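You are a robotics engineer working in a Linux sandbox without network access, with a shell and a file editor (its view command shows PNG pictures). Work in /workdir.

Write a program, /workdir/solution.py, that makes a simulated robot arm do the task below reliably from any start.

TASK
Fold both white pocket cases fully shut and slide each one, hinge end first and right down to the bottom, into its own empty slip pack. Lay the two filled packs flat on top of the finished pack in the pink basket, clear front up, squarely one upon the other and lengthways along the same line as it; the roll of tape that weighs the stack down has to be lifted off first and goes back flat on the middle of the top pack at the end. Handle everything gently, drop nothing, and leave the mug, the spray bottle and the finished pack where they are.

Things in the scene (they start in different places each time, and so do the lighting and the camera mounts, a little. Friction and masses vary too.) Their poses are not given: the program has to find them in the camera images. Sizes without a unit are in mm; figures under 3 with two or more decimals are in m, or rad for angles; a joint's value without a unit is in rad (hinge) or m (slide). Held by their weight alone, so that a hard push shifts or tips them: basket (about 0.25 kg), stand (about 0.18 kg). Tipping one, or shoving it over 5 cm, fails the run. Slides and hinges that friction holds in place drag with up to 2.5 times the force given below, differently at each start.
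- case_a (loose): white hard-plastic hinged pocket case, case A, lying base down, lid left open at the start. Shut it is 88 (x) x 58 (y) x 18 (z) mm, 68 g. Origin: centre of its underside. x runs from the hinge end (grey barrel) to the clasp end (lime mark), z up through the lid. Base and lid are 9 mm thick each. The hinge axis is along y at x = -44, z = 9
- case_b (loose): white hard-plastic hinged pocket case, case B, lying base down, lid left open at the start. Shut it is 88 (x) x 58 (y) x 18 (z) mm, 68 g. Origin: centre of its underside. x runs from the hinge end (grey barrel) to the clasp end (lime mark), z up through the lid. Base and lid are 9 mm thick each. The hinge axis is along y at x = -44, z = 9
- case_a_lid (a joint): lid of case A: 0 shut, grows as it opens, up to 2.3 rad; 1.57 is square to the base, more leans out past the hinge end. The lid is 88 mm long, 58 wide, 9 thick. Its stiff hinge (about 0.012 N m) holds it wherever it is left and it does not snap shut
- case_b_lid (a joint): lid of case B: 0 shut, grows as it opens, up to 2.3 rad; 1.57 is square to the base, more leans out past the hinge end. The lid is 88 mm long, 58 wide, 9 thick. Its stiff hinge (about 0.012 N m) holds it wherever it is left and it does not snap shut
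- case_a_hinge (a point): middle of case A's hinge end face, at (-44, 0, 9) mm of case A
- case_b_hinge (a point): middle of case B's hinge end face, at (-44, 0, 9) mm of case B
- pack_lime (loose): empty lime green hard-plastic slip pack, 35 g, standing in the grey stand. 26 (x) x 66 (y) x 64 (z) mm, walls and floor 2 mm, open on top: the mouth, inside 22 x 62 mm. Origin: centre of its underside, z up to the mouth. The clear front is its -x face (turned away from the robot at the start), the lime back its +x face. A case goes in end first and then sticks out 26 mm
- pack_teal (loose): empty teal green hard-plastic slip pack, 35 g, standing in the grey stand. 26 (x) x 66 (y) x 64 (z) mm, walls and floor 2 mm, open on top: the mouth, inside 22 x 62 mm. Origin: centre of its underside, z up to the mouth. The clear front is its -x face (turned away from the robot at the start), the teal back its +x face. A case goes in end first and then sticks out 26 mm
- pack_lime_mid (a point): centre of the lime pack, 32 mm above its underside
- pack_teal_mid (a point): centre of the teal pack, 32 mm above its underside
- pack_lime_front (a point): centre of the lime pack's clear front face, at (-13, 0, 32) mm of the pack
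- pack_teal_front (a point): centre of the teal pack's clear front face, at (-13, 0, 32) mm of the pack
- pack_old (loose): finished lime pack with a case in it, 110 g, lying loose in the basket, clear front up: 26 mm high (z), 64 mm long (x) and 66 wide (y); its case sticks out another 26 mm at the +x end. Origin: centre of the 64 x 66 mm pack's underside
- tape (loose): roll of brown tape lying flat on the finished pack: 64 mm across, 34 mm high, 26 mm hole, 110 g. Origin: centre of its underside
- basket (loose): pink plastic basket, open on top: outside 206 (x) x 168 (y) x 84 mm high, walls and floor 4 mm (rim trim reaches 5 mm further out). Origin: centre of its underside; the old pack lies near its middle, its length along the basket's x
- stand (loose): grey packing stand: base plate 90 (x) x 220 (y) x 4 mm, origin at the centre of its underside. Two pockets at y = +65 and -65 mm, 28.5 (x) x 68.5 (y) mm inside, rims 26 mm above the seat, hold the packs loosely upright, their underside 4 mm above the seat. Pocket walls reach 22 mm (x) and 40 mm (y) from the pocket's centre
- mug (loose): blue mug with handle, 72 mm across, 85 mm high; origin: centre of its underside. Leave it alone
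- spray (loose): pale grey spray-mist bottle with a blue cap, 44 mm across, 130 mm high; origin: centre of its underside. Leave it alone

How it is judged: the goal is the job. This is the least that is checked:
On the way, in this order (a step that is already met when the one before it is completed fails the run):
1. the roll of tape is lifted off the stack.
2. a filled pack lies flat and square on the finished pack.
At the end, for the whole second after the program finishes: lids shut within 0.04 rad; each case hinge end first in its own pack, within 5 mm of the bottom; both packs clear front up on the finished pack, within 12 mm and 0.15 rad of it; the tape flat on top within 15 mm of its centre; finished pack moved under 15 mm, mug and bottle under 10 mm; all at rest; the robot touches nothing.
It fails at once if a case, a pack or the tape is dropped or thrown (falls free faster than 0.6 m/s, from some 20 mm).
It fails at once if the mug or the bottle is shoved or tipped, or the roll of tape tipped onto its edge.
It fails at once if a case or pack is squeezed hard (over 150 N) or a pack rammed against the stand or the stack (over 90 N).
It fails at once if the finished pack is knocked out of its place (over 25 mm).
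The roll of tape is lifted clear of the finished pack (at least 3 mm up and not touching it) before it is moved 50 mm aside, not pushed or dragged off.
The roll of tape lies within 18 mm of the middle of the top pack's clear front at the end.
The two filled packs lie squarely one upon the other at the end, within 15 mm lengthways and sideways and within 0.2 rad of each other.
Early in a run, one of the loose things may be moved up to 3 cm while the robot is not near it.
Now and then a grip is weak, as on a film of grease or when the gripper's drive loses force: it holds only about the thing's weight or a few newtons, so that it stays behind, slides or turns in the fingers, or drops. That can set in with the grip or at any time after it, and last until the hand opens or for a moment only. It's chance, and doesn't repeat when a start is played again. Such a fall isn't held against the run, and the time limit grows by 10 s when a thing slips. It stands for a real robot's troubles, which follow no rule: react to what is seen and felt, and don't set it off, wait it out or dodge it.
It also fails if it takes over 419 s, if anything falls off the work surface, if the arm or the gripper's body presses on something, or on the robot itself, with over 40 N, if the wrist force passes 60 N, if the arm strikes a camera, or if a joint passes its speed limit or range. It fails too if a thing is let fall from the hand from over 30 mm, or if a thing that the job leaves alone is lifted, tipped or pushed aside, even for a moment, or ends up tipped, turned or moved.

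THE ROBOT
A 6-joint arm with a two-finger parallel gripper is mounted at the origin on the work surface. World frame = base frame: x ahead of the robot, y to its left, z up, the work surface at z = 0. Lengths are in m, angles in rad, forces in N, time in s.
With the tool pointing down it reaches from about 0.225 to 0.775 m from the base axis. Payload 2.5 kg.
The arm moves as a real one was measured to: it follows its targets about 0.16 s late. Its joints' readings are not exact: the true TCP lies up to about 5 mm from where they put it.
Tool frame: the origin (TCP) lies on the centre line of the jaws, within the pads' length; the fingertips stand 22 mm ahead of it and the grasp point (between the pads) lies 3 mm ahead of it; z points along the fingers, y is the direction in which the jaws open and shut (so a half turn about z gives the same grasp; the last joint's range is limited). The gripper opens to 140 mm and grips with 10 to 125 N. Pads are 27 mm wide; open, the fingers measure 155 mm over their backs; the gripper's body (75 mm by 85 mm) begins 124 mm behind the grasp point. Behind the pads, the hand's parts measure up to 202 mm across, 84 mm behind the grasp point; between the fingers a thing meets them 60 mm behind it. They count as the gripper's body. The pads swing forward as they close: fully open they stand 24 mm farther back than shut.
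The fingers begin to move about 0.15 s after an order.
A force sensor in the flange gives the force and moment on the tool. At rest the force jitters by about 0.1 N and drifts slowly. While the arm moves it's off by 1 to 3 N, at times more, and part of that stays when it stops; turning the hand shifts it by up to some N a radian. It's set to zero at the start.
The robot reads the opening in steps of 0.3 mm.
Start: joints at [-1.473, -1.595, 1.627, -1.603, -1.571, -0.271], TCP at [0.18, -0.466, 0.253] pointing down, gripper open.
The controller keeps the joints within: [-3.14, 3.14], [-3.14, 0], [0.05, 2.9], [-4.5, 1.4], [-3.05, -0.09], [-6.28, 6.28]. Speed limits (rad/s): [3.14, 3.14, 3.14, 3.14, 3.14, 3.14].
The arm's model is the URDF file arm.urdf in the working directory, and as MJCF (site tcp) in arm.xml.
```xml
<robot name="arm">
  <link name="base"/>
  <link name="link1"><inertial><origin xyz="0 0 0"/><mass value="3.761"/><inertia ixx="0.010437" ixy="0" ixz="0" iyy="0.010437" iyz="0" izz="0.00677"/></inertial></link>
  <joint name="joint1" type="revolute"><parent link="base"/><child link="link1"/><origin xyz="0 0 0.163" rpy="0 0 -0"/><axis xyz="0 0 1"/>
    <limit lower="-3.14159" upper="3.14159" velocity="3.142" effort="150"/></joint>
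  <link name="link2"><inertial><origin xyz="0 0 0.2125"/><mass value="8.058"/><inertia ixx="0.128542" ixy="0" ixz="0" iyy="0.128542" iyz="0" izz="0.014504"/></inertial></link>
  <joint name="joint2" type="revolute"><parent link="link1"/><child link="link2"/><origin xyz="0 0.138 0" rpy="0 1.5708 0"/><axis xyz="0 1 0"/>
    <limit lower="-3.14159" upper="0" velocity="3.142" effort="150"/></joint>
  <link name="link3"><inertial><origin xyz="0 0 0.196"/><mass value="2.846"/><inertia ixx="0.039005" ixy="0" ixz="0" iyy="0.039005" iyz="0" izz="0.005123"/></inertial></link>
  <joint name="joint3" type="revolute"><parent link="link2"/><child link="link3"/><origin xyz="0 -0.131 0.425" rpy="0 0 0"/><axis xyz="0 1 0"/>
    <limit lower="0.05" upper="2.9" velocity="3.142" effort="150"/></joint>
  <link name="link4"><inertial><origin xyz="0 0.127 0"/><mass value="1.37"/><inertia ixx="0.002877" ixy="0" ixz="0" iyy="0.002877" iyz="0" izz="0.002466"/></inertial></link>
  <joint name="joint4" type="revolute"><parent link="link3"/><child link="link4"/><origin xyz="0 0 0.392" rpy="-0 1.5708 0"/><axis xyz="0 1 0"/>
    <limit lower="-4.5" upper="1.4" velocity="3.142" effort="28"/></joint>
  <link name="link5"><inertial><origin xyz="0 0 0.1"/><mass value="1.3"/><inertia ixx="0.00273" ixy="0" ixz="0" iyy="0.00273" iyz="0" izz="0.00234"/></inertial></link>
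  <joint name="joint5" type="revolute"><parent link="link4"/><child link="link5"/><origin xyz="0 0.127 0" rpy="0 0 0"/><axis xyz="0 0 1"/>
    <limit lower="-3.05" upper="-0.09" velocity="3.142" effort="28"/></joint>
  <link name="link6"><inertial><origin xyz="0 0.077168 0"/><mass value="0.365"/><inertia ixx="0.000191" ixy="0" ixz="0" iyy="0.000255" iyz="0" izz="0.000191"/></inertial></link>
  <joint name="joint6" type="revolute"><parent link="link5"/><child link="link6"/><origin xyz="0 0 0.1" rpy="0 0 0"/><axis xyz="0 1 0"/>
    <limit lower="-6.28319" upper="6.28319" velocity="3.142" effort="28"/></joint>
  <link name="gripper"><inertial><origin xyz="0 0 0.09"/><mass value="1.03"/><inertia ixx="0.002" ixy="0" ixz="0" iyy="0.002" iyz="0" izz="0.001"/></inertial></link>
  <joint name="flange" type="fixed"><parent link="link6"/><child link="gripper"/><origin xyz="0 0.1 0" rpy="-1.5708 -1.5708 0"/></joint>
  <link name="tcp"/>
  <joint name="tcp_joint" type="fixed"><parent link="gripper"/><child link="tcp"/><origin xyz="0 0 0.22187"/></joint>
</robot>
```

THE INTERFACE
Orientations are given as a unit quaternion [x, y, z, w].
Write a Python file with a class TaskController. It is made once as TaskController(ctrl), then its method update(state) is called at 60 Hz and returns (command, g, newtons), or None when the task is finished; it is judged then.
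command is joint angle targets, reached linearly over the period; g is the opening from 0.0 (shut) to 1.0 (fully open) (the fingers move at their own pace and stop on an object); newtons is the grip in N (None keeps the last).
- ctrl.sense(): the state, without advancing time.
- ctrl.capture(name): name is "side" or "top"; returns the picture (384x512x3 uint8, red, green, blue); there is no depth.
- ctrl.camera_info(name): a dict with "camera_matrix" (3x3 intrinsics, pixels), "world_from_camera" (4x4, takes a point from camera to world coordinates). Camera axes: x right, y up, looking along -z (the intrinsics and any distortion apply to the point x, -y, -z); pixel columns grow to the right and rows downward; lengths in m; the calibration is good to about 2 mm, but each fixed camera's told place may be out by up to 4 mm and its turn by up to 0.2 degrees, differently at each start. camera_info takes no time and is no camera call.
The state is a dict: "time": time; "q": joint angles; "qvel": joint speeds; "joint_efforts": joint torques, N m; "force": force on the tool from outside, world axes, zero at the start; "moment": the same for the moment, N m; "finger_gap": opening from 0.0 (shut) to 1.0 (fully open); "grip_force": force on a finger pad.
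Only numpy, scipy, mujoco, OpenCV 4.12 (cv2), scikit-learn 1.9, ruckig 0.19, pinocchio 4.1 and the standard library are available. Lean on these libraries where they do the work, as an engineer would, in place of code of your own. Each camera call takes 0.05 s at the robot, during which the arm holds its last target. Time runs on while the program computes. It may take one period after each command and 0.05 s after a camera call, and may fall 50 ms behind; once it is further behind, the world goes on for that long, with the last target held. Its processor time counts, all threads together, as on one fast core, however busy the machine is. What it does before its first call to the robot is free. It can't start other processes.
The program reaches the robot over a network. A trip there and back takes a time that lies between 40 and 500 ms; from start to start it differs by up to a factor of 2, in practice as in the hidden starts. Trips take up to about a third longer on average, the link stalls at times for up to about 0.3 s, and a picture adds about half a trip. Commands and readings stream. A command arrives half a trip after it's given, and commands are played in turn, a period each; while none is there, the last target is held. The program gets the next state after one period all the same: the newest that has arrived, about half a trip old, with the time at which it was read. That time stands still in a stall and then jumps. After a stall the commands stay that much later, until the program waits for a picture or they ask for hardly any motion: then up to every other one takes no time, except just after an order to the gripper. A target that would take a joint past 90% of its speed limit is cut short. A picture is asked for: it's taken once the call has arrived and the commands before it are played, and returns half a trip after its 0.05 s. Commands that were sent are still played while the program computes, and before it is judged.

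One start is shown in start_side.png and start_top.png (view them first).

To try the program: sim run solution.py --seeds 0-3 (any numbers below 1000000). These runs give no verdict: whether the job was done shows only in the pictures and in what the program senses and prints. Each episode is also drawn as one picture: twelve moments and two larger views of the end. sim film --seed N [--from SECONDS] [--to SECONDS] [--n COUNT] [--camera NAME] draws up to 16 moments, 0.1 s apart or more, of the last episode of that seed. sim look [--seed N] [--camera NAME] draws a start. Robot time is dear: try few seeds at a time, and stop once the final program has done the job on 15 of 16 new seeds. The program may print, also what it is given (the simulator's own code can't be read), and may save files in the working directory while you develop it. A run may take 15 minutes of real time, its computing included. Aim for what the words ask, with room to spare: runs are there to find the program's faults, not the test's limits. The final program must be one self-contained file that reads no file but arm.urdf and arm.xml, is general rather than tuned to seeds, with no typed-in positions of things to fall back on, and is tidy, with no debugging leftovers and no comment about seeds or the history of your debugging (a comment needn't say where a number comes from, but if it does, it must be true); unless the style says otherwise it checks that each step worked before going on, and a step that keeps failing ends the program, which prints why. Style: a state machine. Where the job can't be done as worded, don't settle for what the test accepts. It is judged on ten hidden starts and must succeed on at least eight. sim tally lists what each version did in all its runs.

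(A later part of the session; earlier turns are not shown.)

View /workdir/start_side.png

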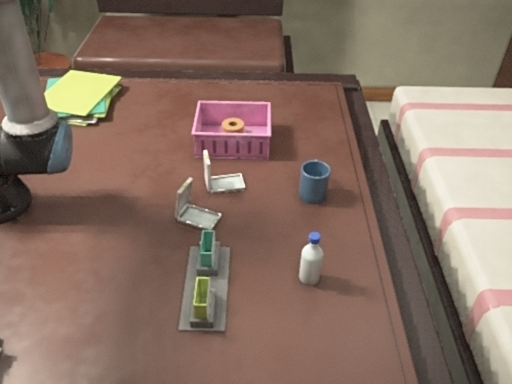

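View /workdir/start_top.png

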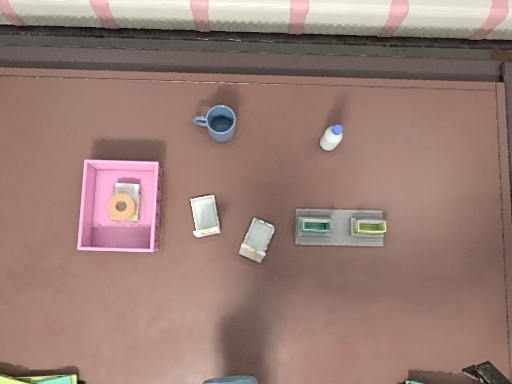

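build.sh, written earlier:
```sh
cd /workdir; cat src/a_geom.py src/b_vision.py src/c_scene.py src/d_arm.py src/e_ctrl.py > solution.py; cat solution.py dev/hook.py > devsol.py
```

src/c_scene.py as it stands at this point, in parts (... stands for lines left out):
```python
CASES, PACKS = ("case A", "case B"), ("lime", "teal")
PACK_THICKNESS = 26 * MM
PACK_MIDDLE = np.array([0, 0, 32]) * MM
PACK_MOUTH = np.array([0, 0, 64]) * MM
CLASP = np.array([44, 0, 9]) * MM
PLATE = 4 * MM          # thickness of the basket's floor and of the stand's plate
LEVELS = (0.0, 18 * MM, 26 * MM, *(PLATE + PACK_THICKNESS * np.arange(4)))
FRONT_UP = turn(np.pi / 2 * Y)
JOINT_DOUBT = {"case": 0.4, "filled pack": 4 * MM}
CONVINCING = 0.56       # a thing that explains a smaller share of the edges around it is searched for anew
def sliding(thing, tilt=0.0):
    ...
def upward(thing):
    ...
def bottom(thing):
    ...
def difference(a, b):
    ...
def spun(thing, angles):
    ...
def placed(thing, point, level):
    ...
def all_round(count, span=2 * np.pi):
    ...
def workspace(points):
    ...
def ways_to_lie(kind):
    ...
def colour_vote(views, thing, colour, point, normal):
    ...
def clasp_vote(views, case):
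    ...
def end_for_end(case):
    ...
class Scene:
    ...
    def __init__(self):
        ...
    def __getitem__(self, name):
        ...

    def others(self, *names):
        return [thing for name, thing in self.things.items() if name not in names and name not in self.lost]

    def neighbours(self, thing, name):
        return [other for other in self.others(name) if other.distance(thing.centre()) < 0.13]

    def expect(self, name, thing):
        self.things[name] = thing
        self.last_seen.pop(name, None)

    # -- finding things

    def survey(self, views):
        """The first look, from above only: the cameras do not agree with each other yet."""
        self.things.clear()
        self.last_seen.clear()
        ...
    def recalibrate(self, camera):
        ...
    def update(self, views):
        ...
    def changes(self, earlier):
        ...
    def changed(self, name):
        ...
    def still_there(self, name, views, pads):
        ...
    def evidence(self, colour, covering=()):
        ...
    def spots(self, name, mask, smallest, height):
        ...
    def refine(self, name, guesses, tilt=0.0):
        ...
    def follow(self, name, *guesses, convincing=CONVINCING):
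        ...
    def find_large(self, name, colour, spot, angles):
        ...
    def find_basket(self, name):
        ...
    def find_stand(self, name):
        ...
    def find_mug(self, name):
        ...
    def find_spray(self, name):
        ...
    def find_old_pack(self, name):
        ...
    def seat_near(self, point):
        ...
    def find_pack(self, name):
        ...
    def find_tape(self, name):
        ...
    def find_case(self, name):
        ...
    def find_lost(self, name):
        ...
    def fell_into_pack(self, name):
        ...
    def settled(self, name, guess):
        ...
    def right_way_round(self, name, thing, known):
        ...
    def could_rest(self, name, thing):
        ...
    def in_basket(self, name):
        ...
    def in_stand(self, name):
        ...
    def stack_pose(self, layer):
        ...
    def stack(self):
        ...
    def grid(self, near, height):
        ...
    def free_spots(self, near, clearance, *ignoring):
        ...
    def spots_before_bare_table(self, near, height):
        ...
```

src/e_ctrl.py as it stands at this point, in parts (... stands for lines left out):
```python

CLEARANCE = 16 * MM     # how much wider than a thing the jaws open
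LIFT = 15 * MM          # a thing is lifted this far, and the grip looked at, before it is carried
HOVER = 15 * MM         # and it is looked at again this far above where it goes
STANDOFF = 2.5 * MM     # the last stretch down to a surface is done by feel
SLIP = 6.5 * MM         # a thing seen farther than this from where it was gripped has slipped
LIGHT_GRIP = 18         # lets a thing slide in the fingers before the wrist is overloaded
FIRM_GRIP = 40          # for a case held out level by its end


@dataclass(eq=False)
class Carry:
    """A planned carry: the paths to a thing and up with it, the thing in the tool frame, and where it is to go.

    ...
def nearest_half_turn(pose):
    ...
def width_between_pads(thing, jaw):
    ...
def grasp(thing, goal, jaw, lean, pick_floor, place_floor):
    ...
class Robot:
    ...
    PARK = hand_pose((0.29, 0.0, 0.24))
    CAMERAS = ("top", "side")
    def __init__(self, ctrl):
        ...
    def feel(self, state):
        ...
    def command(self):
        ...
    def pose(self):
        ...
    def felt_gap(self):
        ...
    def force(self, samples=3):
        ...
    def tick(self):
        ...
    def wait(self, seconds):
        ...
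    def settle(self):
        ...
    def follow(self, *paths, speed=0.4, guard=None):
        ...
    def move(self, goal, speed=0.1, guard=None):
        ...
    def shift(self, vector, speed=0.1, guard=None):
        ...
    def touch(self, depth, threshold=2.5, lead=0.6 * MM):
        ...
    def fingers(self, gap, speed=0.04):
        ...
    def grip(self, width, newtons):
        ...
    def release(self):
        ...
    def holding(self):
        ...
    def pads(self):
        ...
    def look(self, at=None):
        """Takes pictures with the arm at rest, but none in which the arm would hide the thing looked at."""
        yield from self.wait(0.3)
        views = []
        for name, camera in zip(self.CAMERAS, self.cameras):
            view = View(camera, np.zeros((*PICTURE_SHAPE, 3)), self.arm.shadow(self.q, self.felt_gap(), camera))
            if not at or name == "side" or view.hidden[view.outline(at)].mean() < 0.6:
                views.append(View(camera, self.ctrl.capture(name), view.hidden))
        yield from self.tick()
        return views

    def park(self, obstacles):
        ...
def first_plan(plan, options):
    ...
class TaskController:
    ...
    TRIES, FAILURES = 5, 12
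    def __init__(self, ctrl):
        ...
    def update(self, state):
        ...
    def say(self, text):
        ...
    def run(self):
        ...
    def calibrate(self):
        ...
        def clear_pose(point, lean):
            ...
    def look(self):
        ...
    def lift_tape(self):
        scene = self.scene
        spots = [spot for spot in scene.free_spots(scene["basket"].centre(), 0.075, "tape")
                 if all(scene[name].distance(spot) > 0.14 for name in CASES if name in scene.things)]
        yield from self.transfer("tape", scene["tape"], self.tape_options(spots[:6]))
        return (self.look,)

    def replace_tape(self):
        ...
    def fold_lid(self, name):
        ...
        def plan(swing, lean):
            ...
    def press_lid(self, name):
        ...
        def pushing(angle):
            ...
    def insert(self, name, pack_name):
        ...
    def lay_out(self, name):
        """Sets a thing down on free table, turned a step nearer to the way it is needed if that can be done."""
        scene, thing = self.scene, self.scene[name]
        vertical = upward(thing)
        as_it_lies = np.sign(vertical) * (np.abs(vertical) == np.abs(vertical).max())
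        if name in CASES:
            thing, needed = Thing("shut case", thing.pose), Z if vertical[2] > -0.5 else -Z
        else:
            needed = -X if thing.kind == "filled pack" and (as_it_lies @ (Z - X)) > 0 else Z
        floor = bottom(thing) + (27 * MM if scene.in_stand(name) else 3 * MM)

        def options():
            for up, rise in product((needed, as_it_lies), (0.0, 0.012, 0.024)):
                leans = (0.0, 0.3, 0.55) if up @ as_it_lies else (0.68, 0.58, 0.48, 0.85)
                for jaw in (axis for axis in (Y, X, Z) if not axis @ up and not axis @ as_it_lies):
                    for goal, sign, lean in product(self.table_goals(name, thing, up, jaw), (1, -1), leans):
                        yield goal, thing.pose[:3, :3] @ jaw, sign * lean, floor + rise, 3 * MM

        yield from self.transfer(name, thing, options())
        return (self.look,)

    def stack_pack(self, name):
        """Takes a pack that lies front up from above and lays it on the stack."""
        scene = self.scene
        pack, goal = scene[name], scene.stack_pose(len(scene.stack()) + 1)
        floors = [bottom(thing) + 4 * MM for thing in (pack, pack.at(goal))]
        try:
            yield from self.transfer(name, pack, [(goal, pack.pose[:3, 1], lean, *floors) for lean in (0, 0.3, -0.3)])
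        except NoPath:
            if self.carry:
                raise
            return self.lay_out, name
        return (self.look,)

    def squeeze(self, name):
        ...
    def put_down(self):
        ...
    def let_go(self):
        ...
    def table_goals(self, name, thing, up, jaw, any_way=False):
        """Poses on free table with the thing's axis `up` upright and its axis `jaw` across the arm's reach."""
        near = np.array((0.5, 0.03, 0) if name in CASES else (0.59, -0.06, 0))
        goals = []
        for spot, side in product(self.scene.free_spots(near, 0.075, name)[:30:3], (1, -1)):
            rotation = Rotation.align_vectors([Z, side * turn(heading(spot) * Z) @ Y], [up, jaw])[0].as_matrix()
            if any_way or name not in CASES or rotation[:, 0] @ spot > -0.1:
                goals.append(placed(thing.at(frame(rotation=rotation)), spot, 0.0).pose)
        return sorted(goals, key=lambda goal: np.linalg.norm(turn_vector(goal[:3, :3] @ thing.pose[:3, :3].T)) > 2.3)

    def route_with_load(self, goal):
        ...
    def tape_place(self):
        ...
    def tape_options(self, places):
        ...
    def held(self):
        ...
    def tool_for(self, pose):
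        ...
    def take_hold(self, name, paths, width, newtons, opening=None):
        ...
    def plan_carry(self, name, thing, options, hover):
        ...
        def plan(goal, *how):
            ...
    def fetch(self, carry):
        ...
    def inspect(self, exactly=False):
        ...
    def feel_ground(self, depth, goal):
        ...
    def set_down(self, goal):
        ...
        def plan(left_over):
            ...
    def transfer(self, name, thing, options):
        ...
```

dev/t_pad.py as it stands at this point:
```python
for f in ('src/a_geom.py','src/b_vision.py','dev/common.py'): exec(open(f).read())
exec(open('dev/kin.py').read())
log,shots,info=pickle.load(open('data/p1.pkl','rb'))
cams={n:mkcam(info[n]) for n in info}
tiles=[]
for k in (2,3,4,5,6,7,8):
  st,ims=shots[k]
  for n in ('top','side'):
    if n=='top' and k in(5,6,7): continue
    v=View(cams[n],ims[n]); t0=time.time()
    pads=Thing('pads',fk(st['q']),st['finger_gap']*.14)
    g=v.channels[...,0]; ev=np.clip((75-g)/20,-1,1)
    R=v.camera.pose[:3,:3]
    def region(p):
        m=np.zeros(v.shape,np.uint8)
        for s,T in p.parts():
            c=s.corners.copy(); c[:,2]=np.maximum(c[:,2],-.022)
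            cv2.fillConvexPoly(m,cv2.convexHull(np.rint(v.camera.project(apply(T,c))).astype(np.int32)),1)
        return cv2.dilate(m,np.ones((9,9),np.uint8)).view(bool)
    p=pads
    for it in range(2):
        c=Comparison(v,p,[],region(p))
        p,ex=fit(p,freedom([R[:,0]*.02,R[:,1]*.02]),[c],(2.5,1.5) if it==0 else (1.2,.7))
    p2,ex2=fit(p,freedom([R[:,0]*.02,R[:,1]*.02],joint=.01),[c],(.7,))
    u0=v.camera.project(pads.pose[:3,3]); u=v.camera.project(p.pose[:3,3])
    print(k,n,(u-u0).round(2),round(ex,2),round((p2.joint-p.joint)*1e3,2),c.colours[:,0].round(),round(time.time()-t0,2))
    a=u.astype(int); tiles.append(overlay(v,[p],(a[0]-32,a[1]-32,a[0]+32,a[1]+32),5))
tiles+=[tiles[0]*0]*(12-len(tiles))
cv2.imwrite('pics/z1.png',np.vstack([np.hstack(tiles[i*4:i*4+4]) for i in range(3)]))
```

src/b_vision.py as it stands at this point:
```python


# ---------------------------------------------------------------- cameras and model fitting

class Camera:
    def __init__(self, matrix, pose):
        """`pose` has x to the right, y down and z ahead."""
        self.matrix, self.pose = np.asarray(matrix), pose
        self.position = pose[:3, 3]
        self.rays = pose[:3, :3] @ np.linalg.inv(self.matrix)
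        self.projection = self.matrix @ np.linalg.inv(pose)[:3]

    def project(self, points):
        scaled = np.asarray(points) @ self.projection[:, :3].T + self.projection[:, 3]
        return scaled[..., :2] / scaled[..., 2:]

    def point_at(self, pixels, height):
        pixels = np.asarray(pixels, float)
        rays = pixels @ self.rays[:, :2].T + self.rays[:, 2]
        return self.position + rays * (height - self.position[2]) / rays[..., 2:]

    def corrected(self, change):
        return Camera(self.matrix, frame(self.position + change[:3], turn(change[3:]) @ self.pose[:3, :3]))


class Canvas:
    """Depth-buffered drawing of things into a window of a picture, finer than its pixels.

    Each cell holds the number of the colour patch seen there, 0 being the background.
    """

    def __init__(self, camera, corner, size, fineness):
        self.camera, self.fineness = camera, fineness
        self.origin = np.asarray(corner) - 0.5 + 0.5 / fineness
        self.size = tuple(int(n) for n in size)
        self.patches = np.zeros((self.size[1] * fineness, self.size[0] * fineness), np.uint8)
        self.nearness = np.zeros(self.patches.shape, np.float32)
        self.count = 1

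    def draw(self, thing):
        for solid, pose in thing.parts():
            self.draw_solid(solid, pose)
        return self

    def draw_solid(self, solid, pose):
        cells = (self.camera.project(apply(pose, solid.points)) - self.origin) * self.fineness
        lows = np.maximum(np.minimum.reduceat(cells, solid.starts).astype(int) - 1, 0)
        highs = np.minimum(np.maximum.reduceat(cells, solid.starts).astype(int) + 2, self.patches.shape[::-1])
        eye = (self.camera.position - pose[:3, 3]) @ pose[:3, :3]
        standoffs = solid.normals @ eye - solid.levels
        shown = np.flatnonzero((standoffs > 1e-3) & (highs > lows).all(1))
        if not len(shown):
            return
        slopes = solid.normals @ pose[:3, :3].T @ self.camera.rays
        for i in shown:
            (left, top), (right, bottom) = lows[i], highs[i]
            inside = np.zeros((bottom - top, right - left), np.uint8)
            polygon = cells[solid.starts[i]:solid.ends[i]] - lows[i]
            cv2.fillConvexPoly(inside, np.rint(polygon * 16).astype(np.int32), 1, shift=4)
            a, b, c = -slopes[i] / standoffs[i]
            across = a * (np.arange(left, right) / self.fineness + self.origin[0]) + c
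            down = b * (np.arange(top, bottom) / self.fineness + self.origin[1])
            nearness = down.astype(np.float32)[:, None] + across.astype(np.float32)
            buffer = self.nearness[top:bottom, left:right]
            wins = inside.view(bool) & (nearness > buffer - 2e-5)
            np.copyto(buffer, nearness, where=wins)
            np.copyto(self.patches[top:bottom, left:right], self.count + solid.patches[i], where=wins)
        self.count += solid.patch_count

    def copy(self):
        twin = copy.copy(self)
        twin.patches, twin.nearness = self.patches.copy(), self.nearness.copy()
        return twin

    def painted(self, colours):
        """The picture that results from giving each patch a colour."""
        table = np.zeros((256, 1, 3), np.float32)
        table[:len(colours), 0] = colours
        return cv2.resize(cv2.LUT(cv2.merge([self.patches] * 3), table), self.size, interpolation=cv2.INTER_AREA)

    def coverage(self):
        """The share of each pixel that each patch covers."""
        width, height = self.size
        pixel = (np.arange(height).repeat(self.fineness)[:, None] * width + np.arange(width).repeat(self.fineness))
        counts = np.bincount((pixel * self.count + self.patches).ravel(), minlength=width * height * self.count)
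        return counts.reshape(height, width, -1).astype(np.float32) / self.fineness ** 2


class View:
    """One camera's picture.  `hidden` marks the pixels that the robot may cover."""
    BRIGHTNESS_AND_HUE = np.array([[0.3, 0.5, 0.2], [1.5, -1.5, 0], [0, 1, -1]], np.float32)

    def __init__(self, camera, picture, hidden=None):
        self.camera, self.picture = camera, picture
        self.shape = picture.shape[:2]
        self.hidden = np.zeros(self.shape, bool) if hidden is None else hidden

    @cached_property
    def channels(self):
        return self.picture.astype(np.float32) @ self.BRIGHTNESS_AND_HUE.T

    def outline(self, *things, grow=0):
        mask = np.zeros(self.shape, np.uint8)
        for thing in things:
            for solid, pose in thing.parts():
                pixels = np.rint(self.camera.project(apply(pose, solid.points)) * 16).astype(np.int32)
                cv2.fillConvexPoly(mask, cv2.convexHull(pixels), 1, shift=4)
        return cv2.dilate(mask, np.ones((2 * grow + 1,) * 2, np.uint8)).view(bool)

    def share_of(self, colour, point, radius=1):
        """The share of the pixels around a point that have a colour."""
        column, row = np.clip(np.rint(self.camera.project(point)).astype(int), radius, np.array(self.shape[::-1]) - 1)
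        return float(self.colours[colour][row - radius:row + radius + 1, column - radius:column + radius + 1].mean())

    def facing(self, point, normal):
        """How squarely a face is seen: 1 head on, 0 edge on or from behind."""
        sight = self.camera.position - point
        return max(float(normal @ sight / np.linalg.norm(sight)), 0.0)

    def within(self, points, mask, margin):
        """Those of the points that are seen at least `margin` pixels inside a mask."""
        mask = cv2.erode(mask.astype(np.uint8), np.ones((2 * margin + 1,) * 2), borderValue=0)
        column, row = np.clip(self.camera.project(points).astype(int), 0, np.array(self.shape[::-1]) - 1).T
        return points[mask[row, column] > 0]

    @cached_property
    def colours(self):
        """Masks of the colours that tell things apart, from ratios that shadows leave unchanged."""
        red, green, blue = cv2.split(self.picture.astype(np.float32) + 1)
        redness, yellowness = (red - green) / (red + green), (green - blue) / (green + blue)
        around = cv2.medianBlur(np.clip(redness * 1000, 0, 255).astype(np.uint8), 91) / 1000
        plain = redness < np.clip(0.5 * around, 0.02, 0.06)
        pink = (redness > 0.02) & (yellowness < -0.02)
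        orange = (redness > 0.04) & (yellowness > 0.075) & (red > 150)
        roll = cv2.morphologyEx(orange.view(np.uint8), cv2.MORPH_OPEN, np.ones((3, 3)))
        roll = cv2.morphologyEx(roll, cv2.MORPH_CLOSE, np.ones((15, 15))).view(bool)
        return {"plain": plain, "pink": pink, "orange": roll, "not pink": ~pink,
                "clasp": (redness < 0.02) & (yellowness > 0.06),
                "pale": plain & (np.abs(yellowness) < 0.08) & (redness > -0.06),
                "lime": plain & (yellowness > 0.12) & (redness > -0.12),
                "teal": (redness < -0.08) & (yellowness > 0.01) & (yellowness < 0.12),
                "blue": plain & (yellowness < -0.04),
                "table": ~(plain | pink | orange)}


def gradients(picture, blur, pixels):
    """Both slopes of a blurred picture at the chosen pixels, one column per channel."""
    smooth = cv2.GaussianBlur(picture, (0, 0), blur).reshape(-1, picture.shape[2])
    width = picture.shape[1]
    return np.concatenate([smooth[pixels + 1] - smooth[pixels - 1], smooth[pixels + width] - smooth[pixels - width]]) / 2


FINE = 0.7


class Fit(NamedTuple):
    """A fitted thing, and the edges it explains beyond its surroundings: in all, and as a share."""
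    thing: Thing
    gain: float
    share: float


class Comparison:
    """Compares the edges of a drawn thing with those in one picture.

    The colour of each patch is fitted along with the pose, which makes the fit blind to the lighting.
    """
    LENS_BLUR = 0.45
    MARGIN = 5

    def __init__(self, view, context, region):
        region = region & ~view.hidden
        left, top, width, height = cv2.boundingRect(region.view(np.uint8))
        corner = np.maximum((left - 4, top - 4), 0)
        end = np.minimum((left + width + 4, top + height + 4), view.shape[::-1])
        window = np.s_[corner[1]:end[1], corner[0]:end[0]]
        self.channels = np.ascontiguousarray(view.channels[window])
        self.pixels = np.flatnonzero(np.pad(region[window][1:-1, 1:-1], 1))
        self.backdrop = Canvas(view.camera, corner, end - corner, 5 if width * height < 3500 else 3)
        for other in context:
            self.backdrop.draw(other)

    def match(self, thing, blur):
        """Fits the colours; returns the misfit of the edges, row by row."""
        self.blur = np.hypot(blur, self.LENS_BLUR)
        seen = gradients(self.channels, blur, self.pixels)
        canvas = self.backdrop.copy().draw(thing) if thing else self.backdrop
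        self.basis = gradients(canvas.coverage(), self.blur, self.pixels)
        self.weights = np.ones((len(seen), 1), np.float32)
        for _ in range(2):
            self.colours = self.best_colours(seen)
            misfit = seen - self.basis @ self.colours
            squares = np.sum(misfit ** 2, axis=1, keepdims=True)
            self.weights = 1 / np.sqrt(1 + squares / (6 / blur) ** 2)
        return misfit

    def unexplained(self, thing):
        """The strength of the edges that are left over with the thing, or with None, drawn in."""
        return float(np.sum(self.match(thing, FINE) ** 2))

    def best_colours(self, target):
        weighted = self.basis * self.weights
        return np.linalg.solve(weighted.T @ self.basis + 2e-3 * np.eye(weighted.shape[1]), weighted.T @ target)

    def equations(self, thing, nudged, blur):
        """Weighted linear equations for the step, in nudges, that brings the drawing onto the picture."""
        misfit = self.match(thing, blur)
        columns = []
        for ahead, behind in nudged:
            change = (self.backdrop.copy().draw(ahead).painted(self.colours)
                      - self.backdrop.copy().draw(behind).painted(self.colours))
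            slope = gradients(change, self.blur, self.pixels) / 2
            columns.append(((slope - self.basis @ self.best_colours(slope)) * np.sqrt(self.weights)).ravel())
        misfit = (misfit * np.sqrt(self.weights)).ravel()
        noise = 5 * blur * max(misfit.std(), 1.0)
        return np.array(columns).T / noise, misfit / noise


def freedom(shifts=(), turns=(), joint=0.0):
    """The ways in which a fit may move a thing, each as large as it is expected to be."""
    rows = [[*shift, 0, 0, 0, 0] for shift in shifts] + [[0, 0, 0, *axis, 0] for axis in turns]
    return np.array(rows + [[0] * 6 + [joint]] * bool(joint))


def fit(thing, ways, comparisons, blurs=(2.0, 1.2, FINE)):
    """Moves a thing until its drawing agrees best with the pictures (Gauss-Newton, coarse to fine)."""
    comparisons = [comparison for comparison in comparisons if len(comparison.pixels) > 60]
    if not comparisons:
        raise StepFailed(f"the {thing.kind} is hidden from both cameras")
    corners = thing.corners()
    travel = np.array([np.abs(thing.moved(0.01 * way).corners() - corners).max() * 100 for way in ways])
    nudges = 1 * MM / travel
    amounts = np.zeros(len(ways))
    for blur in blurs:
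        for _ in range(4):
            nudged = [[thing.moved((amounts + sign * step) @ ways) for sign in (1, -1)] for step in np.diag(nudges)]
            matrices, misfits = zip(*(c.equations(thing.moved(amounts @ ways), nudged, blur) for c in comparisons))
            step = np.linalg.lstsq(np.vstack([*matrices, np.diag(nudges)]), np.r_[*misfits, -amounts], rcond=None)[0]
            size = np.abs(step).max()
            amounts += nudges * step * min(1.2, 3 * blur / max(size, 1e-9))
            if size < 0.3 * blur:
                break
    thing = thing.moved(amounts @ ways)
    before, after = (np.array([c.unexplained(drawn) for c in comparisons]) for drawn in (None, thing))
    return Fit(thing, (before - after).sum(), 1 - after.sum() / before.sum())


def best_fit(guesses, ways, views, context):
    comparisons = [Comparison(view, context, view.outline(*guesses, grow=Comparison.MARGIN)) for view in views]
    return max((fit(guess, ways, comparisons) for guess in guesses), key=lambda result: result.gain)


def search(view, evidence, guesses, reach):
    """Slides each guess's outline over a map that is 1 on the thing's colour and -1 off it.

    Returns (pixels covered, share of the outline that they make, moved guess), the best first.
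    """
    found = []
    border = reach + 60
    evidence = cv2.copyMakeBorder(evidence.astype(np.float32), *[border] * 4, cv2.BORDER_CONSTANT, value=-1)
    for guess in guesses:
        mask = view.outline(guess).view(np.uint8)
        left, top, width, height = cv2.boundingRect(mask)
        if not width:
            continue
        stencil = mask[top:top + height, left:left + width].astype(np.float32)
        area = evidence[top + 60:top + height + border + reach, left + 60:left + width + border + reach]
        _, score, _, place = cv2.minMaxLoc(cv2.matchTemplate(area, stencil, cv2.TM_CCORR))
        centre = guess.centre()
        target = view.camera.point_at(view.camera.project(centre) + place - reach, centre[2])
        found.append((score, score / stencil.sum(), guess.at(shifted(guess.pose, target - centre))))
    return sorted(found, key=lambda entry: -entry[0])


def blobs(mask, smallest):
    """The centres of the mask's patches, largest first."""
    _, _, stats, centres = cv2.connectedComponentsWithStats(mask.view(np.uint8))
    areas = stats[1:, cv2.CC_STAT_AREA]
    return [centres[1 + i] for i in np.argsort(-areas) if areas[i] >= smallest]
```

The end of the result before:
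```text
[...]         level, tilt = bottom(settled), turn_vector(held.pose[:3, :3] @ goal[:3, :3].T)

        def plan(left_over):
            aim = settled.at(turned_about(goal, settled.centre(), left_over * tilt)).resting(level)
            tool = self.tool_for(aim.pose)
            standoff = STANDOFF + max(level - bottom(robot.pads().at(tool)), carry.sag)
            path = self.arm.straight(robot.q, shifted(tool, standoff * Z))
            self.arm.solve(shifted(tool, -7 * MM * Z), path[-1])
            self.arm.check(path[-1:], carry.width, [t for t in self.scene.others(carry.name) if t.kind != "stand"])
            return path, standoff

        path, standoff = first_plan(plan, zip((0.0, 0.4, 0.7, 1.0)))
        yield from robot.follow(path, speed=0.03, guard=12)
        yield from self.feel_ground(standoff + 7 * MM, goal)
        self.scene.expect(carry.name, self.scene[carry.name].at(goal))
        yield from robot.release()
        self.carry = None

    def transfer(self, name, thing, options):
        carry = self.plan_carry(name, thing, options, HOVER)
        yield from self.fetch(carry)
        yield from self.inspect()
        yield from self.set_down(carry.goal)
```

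```bash
cd /workdir; python - <<'E'
exec(open('dev/ed.py').read())
sub('c_scene.py','''    def expect(self, name, thing):
''','''    def expect(self, name, thing):
        """Notes where a thing has been put.  A case that lies on its lid is treated like one on its base."""
        if thing.kind == "case" and upward(thing)[2] < -0.5:
            thing = thing.at(turned_about(thing.pose, apply(thing.pose, CASE_HINGE), np.pi * thing.pose[:3, 0]))
''')
sub('e_ctrl.py','Thing("shut case", thing.pose), Z if vertical[2] > -0.5 else -Z','Thing("shut case", thing.pose), Z')
sub('e_ctrl.py','''        near = np.array((0.5, 0.03, 0) if name in CASES else (0.59, -0.06, 0))
        goals = []
        for spot, side in product(self.scene.free_spots(near, 0.075, name)[:30:3], (1, -1)):''','''        scene = self.scene
        reach, share = (OUTWARD_LEAN_REACH, 0.5) if name in CASES else (INWARD_LEAN_REACH, 0.35)
        between = (1 - share) * scene["stand"].centre() + share * scene["basket"].centre()
        goals = []
        for spot, side in product(scene.free_spots(reach * turn(heading(between) * Z) @ X, 0.075, name)[:30:3], (1, -1)):''')
sub('e_ctrl.py','''FIRM_GRIP = 40 ''','''OUTWARD_LEAN_REACH, INWARD_LEAN_REACH = 0.5, 0.59     # where the hand has most room to lean either way
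FIRM_GRIP = 40 ''')
s=open('src/e_ctrl.py').read().split('\n'); i=[k for k,l in enumerate(s) if l.startswith('OUTWARD_LEAN')][0]; s[i],s[i+1]=s[i+1],s[i]; open('src/e_ctrl.py','w').write('\n'.join(s))
sub('e_ctrl.py','''            view = View(camera, np.zeros((*PICTURE_SHAPE, 3)), self.arm.shadow(self.q, self.felt_gap(), camera))
            if not at or name == "side" or view.hidden[view.outline(at)].mean() < 0.6:
                views.append(View(camera, self.ctrl.capture(name), view.hidden))''','''            view = View(camera, None, self.arm.shadow(self.q, self.felt_gap(), camera))
            if not at or name == "side" or view.hidden[view.outline(at)].mean() < 0.6:
                view.picture = self.ctrl.capture(name)
                views.append(view)''')
sub('e_ctrl.py','"""Takes pictures with the arm at rest, but none in which the arm would hide the thing looked at."""','"""Takes pictures with the arm at rest; the top one is left out if the arm hides the thing looked at."""')
sub('b_vision.py','self.shape = picture.shape[:2]','self.shape = PICTURE_SHAPE')
E
sh build.sh; time sim run devsol.py --seeds 5-8 > run2.log 2>&1; cut -c1-190 run2.log
```

```text
seed 5: ran (338.52 s, 39.74 s of it while the program computed)
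  peaks (forces smoothed over 0.04 s; joint_speed as a share of its limit): {'wrist_N': 14.16, 'joint_speed': 0.48}
  printed:
    tag 006780
       0.0 s  calibrate
              [0] 4.5s basket 0.47 (572,308,60); lime 0.74 (525,-194,36); teal 0.78 (545,-323,36); tape 0.60 (564,312,47); case A 0.85 (525,-67,28|1.656); case B 0.78 (511,122,29|1.604)
      26.2 s    6 sightings of the pads agree to 0.1 pixels
              [5] 8.6s basket 0.61 (572,307,60); lime 0.60 (526,-196,36); teal 0.68 (546,-325,36); tape 0.76 (564,311,47); case A 0.68 (545,-83,28|1.658); case B 0.69 (513,120,29|1.616)
      30.2 s  lift tape
                . tape 0.87 v1 [-0.3 -0.7  0. ] 0.8 0N 80.0
                . tape 0.86 v1 [ 0.  -0.  -0.9] 1.0 18N 62.4
                . tape 0.81 v1 [ 0. -0. -1.] 1.3 18N 62.4
      52.9 s    down, +0.1 mm from the expected height
              [9] 1.6s basket 0.61 (572,307,60); tape 0.79 (380,299,17)
      57.8 s  fold lid case A
                . case 0.62 v2 [ 0.2 -0.5 -0. ] 0.6 0N 74.0
                . case 0.71 v2 [ 0.5 -0.3  0.6] 3.2 0N 73.5
      69.8 s  press lid case A
      77.9 s    lid down, +0.2 mm from the expected height
              [12] 2.6s lime 0.73 (526,-196,36); case A 0.87 (570,-75,9|-0.007)
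      81.5 s  fold lid case B
                . case 0.69 v2 [ 0.1  0.2 -0. ] 0.5 0N 74.0
                . case 0.73 v2 [-0.4  0.1  0. ] 0.9 0N 73.5
      94.1 s  press lid case B
     102.3 s    lid down, +0.3 mm from the expected height
              [15] 1.0s case B 0.84 (535,110,9|-0.005)
     106.0 s  insert case A lime
                . case 0.78 v1 [ 0.3 -3.8  1.6] 8.8 0N 74.0
                . shut case 0.63 v1 [-0.6 -0.2 -1. ] 1.9 40N 55.7
                . shut case 0.72 v2 [-0.3  1.  -0.6] 1.2 40N 55.7
     131.3 s    down, +0.7 mm from the expected height
              [19] 2.6s lime 0.68 (525,-197,42|-0.001); teal 0.68 (546,-325,36)
     135.8 s  insert case B teal
                . case 0.84 v2 [-0.2  0.  -0. ] 0.3 0N 74.0
                . shut case 0.84 v2 [-0.2  0.1 -0.5] 1.2 40N 55.7
                . shut case 0.76 v2 [ 6.8  1.7 -0.4] 11.8 42N 55.5
                . shut case 0.66 v2 [39.4  6.4  4.9] 82.6 42N 55.5
     152.3 s    seen 12 mm from where it was gripped
                . shut case 0.71 v2 [-0.3  0.3 -0.5] 0.8 42N 55.5
     172.6 s    down, -0.4 mm from the expected height
              [24] 1.7s teal 0.75 (546,-326,43|0.001)
     177.1 s  lay out lime
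                . filled pack 0.49 v2 [ 0.5 -0.2  0.5] 1.6 0N 82.0
                . filled pack 0.72 v2 [0.4 0.1 0.4] 0.8 18N 65.3
                . filled pack 0.70 v2 [ 0.2 -0.  -1.7] 3.7 18N 65.3
     199.7 s    down, +0.1 mm from the expected height
              [28] 2.6s basket 0.66 (572,307,60); lime 0.80 (580,-60,12|-0.001); teal 0.75 (546,-326,43)
     205.2 s  stack pack lime
                . filled pack 0.71 v1 [ 0.  -1.5  0. ] 2.0 0N 82.0
                . filled pack 0.56 v1 [-0.9  0.1 -1.1] 1.7 18N 65.3
                . filled pack 0.69 v1 [-1.5  0.2 -1. ] 2.2 18N 65.3
     223.9 s    down, +0.4 mm from the expected height
              [32] 2.9s basket 0.68 (572,307,60); lime 0.72 (573,306,42)
     229.4 s  lay out teal
                . filled pack 0.60 v2 [-0.1  0.2  0. ] 0.3 0N 82.0
                . filled pack 0.57 v2 [0.  0.  9.5] 9.7 1N 66.0
                . filled pack 0.66 v2 [ -0.2  -0.  -11.1] 56.9 1N 66.0
     241.2 s    seen 15 mm from where it was gripped
     241.2 s  'lay out teal' failed: it has moved in the fingers
     241.2 s  put down
     255.8 s    down, but no contact was felt
              [35] 2.2s teal 0.76 (546,-326,43)
     260.8 s  lay out teal
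                . filled pack 0.60 v2 [-0.1  0.1  0.1] 0.3 0N 82.0
                . filled pack 0.71 v2 [ 0.4  0.1 -0.3] 0.9 18N 65.3
                . filled pack 0.69 v2 [ 0.4 -0.  -2.3] 5.6 18N 65.3
     284.6 s    down, +0.0 mm from the expected height
              [39] 0.9s teal 0.79 (580,-60,12|-0.001)
     289.9 s  stack pack teal
                . filled pack 0.72 v1 [ 0.3 -1.6  0. ] 1.8 0N 82.0
                . filled pack 0.59 v1 [-0.3  0.  -1.4] 2.0 18N 65.3
                . filled pack 0.66 v1 [-1.6  0.2 -0.5] 2.6 18N 65.3
     307.8 s    down, +0.4 mm from the expected height
              [43] 2.3s basket 0.66 (572,308,60); teal 0.74 (574,305,68|-0.000)
     313.1 s  replace tape
                . tape 0.78 v2 [-0.  -0.1  0. ] 0.1 0N 80.0
                . tape 0.81 v1 [ 0.  -0.  -0.9] 1.0 18N 62.4
                . tape 0.79 v1 [ 0.  -0.  -0.3] 0.5 18N 62.4
     330.3 s    down, +0.5 mm from the expected height
              [47] 4.4s basket 0.64 (572,308,60); teal 0.52 (573,306,68); tape 0.73 (566,308,99)
     334.9 s  done
seed 6: ran (296.47 s, 21.96 s of it while the program computed)
  peaks (forces smoothed over 0.04 s; joint_speed as a share of its limit): {'wrist_N': 13.52, 'joint_speed': 0.48}
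  printed:
    tag 019716
       0.0 s  calibrate
              [0] 5.2s basket 0.58 (558,289,60); lime 0.66 (557,-212,36); teal 0.70 (575,-340,36); tape 0.55 (565,289,47); case A 0.76 (510,105,26|1.941); case B 0.76 (467,-56,29|1.596)
      25.9 s    7 sightings of the pads agree to 0.3 pixels
              [5] 7.2s basket 0.66 (560,291,60); lime 0.71 (559,-210,36); teal 0.71 (575,-339,36); tape 0.67 (568,290,47); case A 0.70 (512,107,26|1.953); case B 0.71 (452,-64,29|1.612)
      29.7 s  lift tape
                . tape 0.75 v1 [ 0.5 -0.8  0. ] 0.9 0N 80.0
                . tape 0.68 v1 [ 0.   0.  -2.4] 2.5 18N 63.7
                . tape 0.81 v1 [ 0.  0. -2.] 2.2 18N 63.7
      50.5 s    down, +0.4 mm from the expected height
              [9] 2.9s basket 0.66 (561,290,60); tape 0.85 (380,298,17); case B 0.73 (451,-64,29|1.604)
      55.5 s  fold lid case A
                . case 0.66 v2 [-1.  -0.5  0.2] 1.5 0N 74.0
                . case 0.81 v2 [-0.9 -1.1 -0. ] 1.9 0N 73.5
      69.4 s  press lid case A
      77.6 s    lid down, +0.0 mm from the expected height
              [12] 1.9s case A 0.93 (542,101,9|0.015); case B 0.71 (452,-64,29|1.618)
      81.1 s  fold lid case B
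                . case 0.69 v2 [-1.3 -0.1  0.1] 2.0 0N 74.0
                . case 0.80 v2 [-0.4 -0.2 -0. ] 1.8 0N 73.5
      92.4 s  press lid case B
     100.4 s    lid down, -0.1 mm from the expected height
              [15] 0.5s case B 0.92 (475,-57,9|-0.003)
     103.9 s  insert case A lime
                . case 0.91 v2 [ 0.2 -0.  -0.4] 1.8 0N 74.0
                . shut case 0.89 v2 [-0.4  0.1 -1. ] 1.1 40N 55.7
                . shut case 0.74 v2 [ 2.8  0.6 -0. ] 5.2 41N 55.5
                . shut case 0.66 v2 [ 0.2  0.2 -0.5] 0.6 41N 55.5
     130.8 s    down, +0.5 mm from the expected height
              [20] 1.7s lime 0.76 (559,-210,43); case B 0.91 (475,-57,9)
     135.4 s  insert case B teal
                . case 0.87 v1 [ 0.3  2.1 -0.5] 4.0 0N 74.0
                . shut case 0.86 v1 [-0.  -0.  -0.3] 0.6 40N 55.7
                . shut case 0.73 v2 [-0.8  0.8 -0.8] 1.8 18N 57.0
     158.9 s    down, -0.8 mm from the expected height
              [24] 2.3s teal 0.75 (575,-339,43|0.001)
     163.4 s  lay out lime
                . filled pack 0.62 v2 [ 0.2 -0.2  0.3] 0.8 0N 82.0
                . filled pack 0.78 v2 [ 1.   0.1 -0.6] 2.0 18N 65.3
                . filled pack 0.85 v2 [ 0. -0. -1.] 1.4 18N 65.3
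     184.8 s    down, +0.0 mm from the expected height
              [28] 1.5s lime 0.90 (580,-81,12|-0.000)
     190.1 s  stack pack lime
                . filled pack 0.90 v1 [ 0.4 -0.5  0. ] 1.3 0N 82.0
                . filled pack 0.85 v1 [-0.3  0.  -1.5] 1.6 18N 65.3
                . filled pack 0.69 v1 [-0.5  0.  -2. ] 2.9 18N 65.3
     209.5 s    down, +0.5 mm from the expected height
              [32] 1.7s basket 0.70 (560,291,60); lime 0.72 (574,292,42|-0.001)
     216.0 s  lay out teal
                . filled pack 0.60 v2 [ 0.   0.3 -0.1] 0.4 0N 82.0
                . filled pack 0.69 v2 [ 0.9  0.1 -0.7] 1.9 18N 65.3
                . filled pack 0.83 v2 [ 0.2 -0.  -1.3] 1.9 18N 65.3
     238.8 s    down, +0.2 mm from the expected height
              [36] 1.6s teal 0.89 (580,-81,12|-0.000)
     244.5 s  stack pack teal
                . filled pack 0.89 v1 [ 0.2 -0.6  0. ] 0.9 0N 82.0
                . filled pack 0.84 v1 [-0.7  0.1 -1.6] 1.7 18N 65.3
                . filled pack 0.67 v1 [-0.2  0.  -1. ] 1.1 18N 65.3
     262.5 s    down, +0.5 mm from the expected height
              [40] 3.4s basket 0.68 (561,291,60); teal 0.74 (574,292,68|-0.001)
     268.9 s  replace tape
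                . tape 0.84 v2 [-0.1 -0.1  0. ] 0.1 0N 80.0
                . tape 0.83 v1 [ 0.  0. -2.] 2.2 18N 63.7
                . tape 0.67 v1 [ 0.   0.  -0.9] 3.0 18N 63.7
     287.9 s    down, +0.7 mm from the expected height
              [44] 3.1s basket 0.67 (561,291,60); teal 0.45 (574,292,68|-0.001); tape 0.69 (565,293,99)
     292.5 s  done
seed 7: stopped at 419.01 s: out of time (419.01 s, 22.58 s of it while the program computed)
  peaks (forces smoothed over 0.04 s; joint_speed as a share of its limit): {'wrist_N': 13.06, 'joint_speed': 0.48}
  printed:
    tag 014085
       0.0 s  calibrate
              [0] 5.2s basket 0.59 (563,308,60); lime 0.80 (538,-202,36); teal 0.71 (538,-333,36); tape 0.56 (563,314,47); case A 0.83 (464,93,29|1.316); case B 0.84 (509,-42,29|1.439)
      27.8 s    8 sightings of the pads agree to 0.2 pixels
              [5] 6.8s basket 0.71 (565,311,60); lime 0.79 (539,-201,36); teal 0.71 (539,-331,36); tape 0.67 (565,315,47); case A 0.70 (466,95,29|1.316); case B 0.67 (533,-32,29|1.436)
      31.7 s  lift tape
                . tape 0.85 v1 [ 0.2 -0.8  0. ] 0.8 0N 80.0
                . tape 0.74 v1 [-0.1  0.  -0.3] 1.7 18N 64.2
                . tape 0.77 v1 [-1.7  0.1  0.3] 7.6 18N 64.2
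                . tape 0.75 v1 [-1.8  0.1  0.1] 9.0 18N 64.2
      48.8 s    seen 6 mm from where it was gripped
      56.4 s    down, +0.2 mm from the expected height
              [9] 1.6s basket 0.72 (565,311,60); tape 0.88 (380,319,17)
      61.4 s  fold lid case A
                . case 0.77 v2 [ 0.3 -0.2 -0. ] 0.8 0N 74.0
                . case 0.75 v1 [ 0.8 -1.6  0.5] 3.1 0N 73.5
      72.2 s  press lid case A
      80.3 s    lid down, -0.2 mm from the expected height
              [12] 0.7s case A 0.92 (484,100,9|0.004)
      83.9 s  fold lid case B
                . case 0.66 v2 [-0.3 -0.1 -0. ] 0.9 0N 74.0
                . case 0.80 v2 [0.1 0.1 0.3] 1.6 0N 73.5
      94.4 s  press lid case B
     102.6 s    lid down, -0.0 mm from the expected height
              [15] 0.5s case B 0.91 (554,-36,9|-0.009)
     106.2 s  insert case A lime
                . case 0.95 v1 [ 0.4 -0.5  0. ] 0.9 0N 74.0
                . shut case 0.80 v1 [-1.2 -0.4 -1. ] 1.9 40N 55.7
                . shut case 0.69 v2 [ 0.2  0.3 -0.7] 0.9 40N 55.7
     128.6 s    down, +0.5 mm from the expected height
              [19] 1.6s lime 0.80 (538,-200,43)
     133.3 s  insert case B teal
                . case 0.91 v2 [ 0.1  0.  -0.1] 0.4 0N 74.0
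                . shut case 0.83 v2 [-0.3  0.1 -1. ] 1.2 40N 55.7
                . shut case 0.82 v2 [ 0.2  0.3 -0.4] 0.7 40N 55.7
     160.3 s    down, +0.6 mm from the expected height
              [23] 1.5s teal 0.79 (539,-331,43)
     165.0 s  lay out lime
                . filled pack 0.66 v2 [-0.1  0.  -0.1] 0.5 0N 82.0
                . filled pack 0.73 v2 [0.4 0.  0.3] 0.7 18N 65.3
                . filled pack 0.82 v2 [ 0.2 -0.  -1.3] 2.9 18N 65.3
     186.9 s    down, +0.1 mm from the expected height
              [27] 1.0s lime 0.84 (580,-60,12)
     192.3 s  stack pack lime
                . filled pack 0.86 v1 [ 0.3 -1.1  0. ] 1.6 0N 82.0
                . filled pack 0.82 v1 [ 0.4 -0.  -1. ] 2.2 18N 65.3
                . filled pack 0.79 v1 [ 0.3 -0.  -1.4] 1.4 18N 65.3
     210.8 s    down, +0.4 mm from the expected height
              [31] 2.0s basket 0.73 (565,311,60); lime 0.79 (570,315,42|-0.001)
     217.4 s  lay out teal
                . filled pack 0.60 v2 [0.  0.2 0.1] 0.2 0N 82.0
                . filled pack 0.72 v2 [ 0.6 -0.   0. ] 1.3 18N 65.3
                . filled pack 0.82 v2 [ 0.1 -0.  -2.1] 3.5 18N 65.3
     240.3 s    down, +0.6 mm from the expected height
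              [35] 1.3s teal 0.83 (580,-61,12|-0.000)
     245.6 s  stack pack teal
                . filled pack 0.87 v1 [ 0.2 -1.   0. ] 1.2 0N 82.0
                . filled pack 0.82 v1 [ 0.1 -0.  -1.4] 2.3 18N 65.3
                . filled pack 0.78 v1 [ 0.2 -0.  -1.3] 1.6 18N 65.3
     264.2 s    down, +0.4 mm from the expected height
              [39] 2.2s basket 0.73 (565,311,60); teal 0.80 (569,316,68|-0.001)
     270.9 s  replace tape
                . tape 0.88 v1 [ 1.  -1.5  0. ] 1.8 0N 80.0
                . tape 0.76 v1 [-1.9  0.1 -0.3] 7.5 18N 64.2
                . tape 0.74 v1 [-2.5  0.2 -0.4] 9.6 18N 64.2
     279.6 s    seen 7 mm from where it was gripped
     279.6 s  'replace tape' failed: it has moved in the fingers
     279.6 s  put down
     287.6 s    down, +1.6 mm from the expected height
              [42] 0.2s tape 0.88 (383,318,17)
     292.4 s  replace tape
                . tape 0.89 v1 [ 0.8 -1.4  0. ] 1.7 0N 80.0
                . tape 0.76 v1 [-1.8  0.1  0.1] 7.5 18N 64.2
                . tape 0.74 v1 [-2.6  0.2  0.3] 7.9 18N 64.2
     299.7 s    seen 8 mm from where it was gripped
     299.7 s  'replace tape' failed: it has moved in the fingers
     299.7 s  put down
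seed 8: ran (134.11 s, 13.75 s of it while the program computed)
  peaks (forces smoothed over 0.04 s; joint_speed as a share of its limit): {'wrist_N': 13.27, 'joint_speed': 0.46}
  printed:
    tag 004355
       0.0 s  calibrate
              [0] 3.2s basket 0.59 (554,312,60); lime 0.69 (529,-206,36); teal 0.69 (545,-335,36); tape 0.41 (555,311,47); case A 0.87 (462,91,29|1.398); case B 0.82 (507,-43,29|1.533)
      24.7 s  'calibrate' failed: the cameras do not see the pads
      24.7 s  calibrate
              [5] 3.7s basket 0.53 (553,312,60); lime 0.59 (529,-205,36); teal 0.62 (545,-335,36); tape 0.45 (555,311,47); case A 0.79 (479,95,29|1.397); case B 0.76 (507,-43,29|1.534)
      50.6 s  'calibrate' failed: the cameras do not see the pads
      50.6 s  calibrate
              [10] 4.3s basket 0.56 (553,312,60); lime 0.67 (530,-206,36); teal 0.69 (545,-335,36); tape 0.48 (555,311,47); case A 0.85 (479,95,29|1.396); case B 0.82 (507,-43,29|1.532)
      77.1 s  'calibrate' failed: the cameras do not see the pads
      77.1 s  calibrate
              [15] 4.4s basket 0.56 (554,312,60); lime 0.67 (530,-206,36); teal 0.68 (545,-335,36); tape 0.48 (555,311,47); case A 0.85 (479,95,29|1.397); case B 0.82 (507,-43,29|1.532)
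     103.7 s  'calibrate' failed: the cameras do not see the pads
     103.7 s  calibrate
              [20] 5.0s basket 0.56 (553,312,60); lime 0.67 (530,-206,36); teal 0.69 (545,-335,36); tape 0.48 (555,311,47); case A 0.85 (479,95,29|1.396); case B 0.82 (507,-43,29|1.533)
     132.5 s  'calibrate' failed: the cameras do not see the pads
     132.5 s  giving up on 'calibrate': the cameras do not see the pads
seed 5 drawn, picture: /workdir/pics/film_25_5.png
seed 6 drawn, picture: /workdir/pics/film_25_6.png
seed 7 drawn, picture: /workdir/pics/film_25_7.png
seed 8 drawn, picture: /workdir/pics/film_25_8.png
4 run

real	10m10.078s
user	0m0.043s
sys	0m0.016s
```

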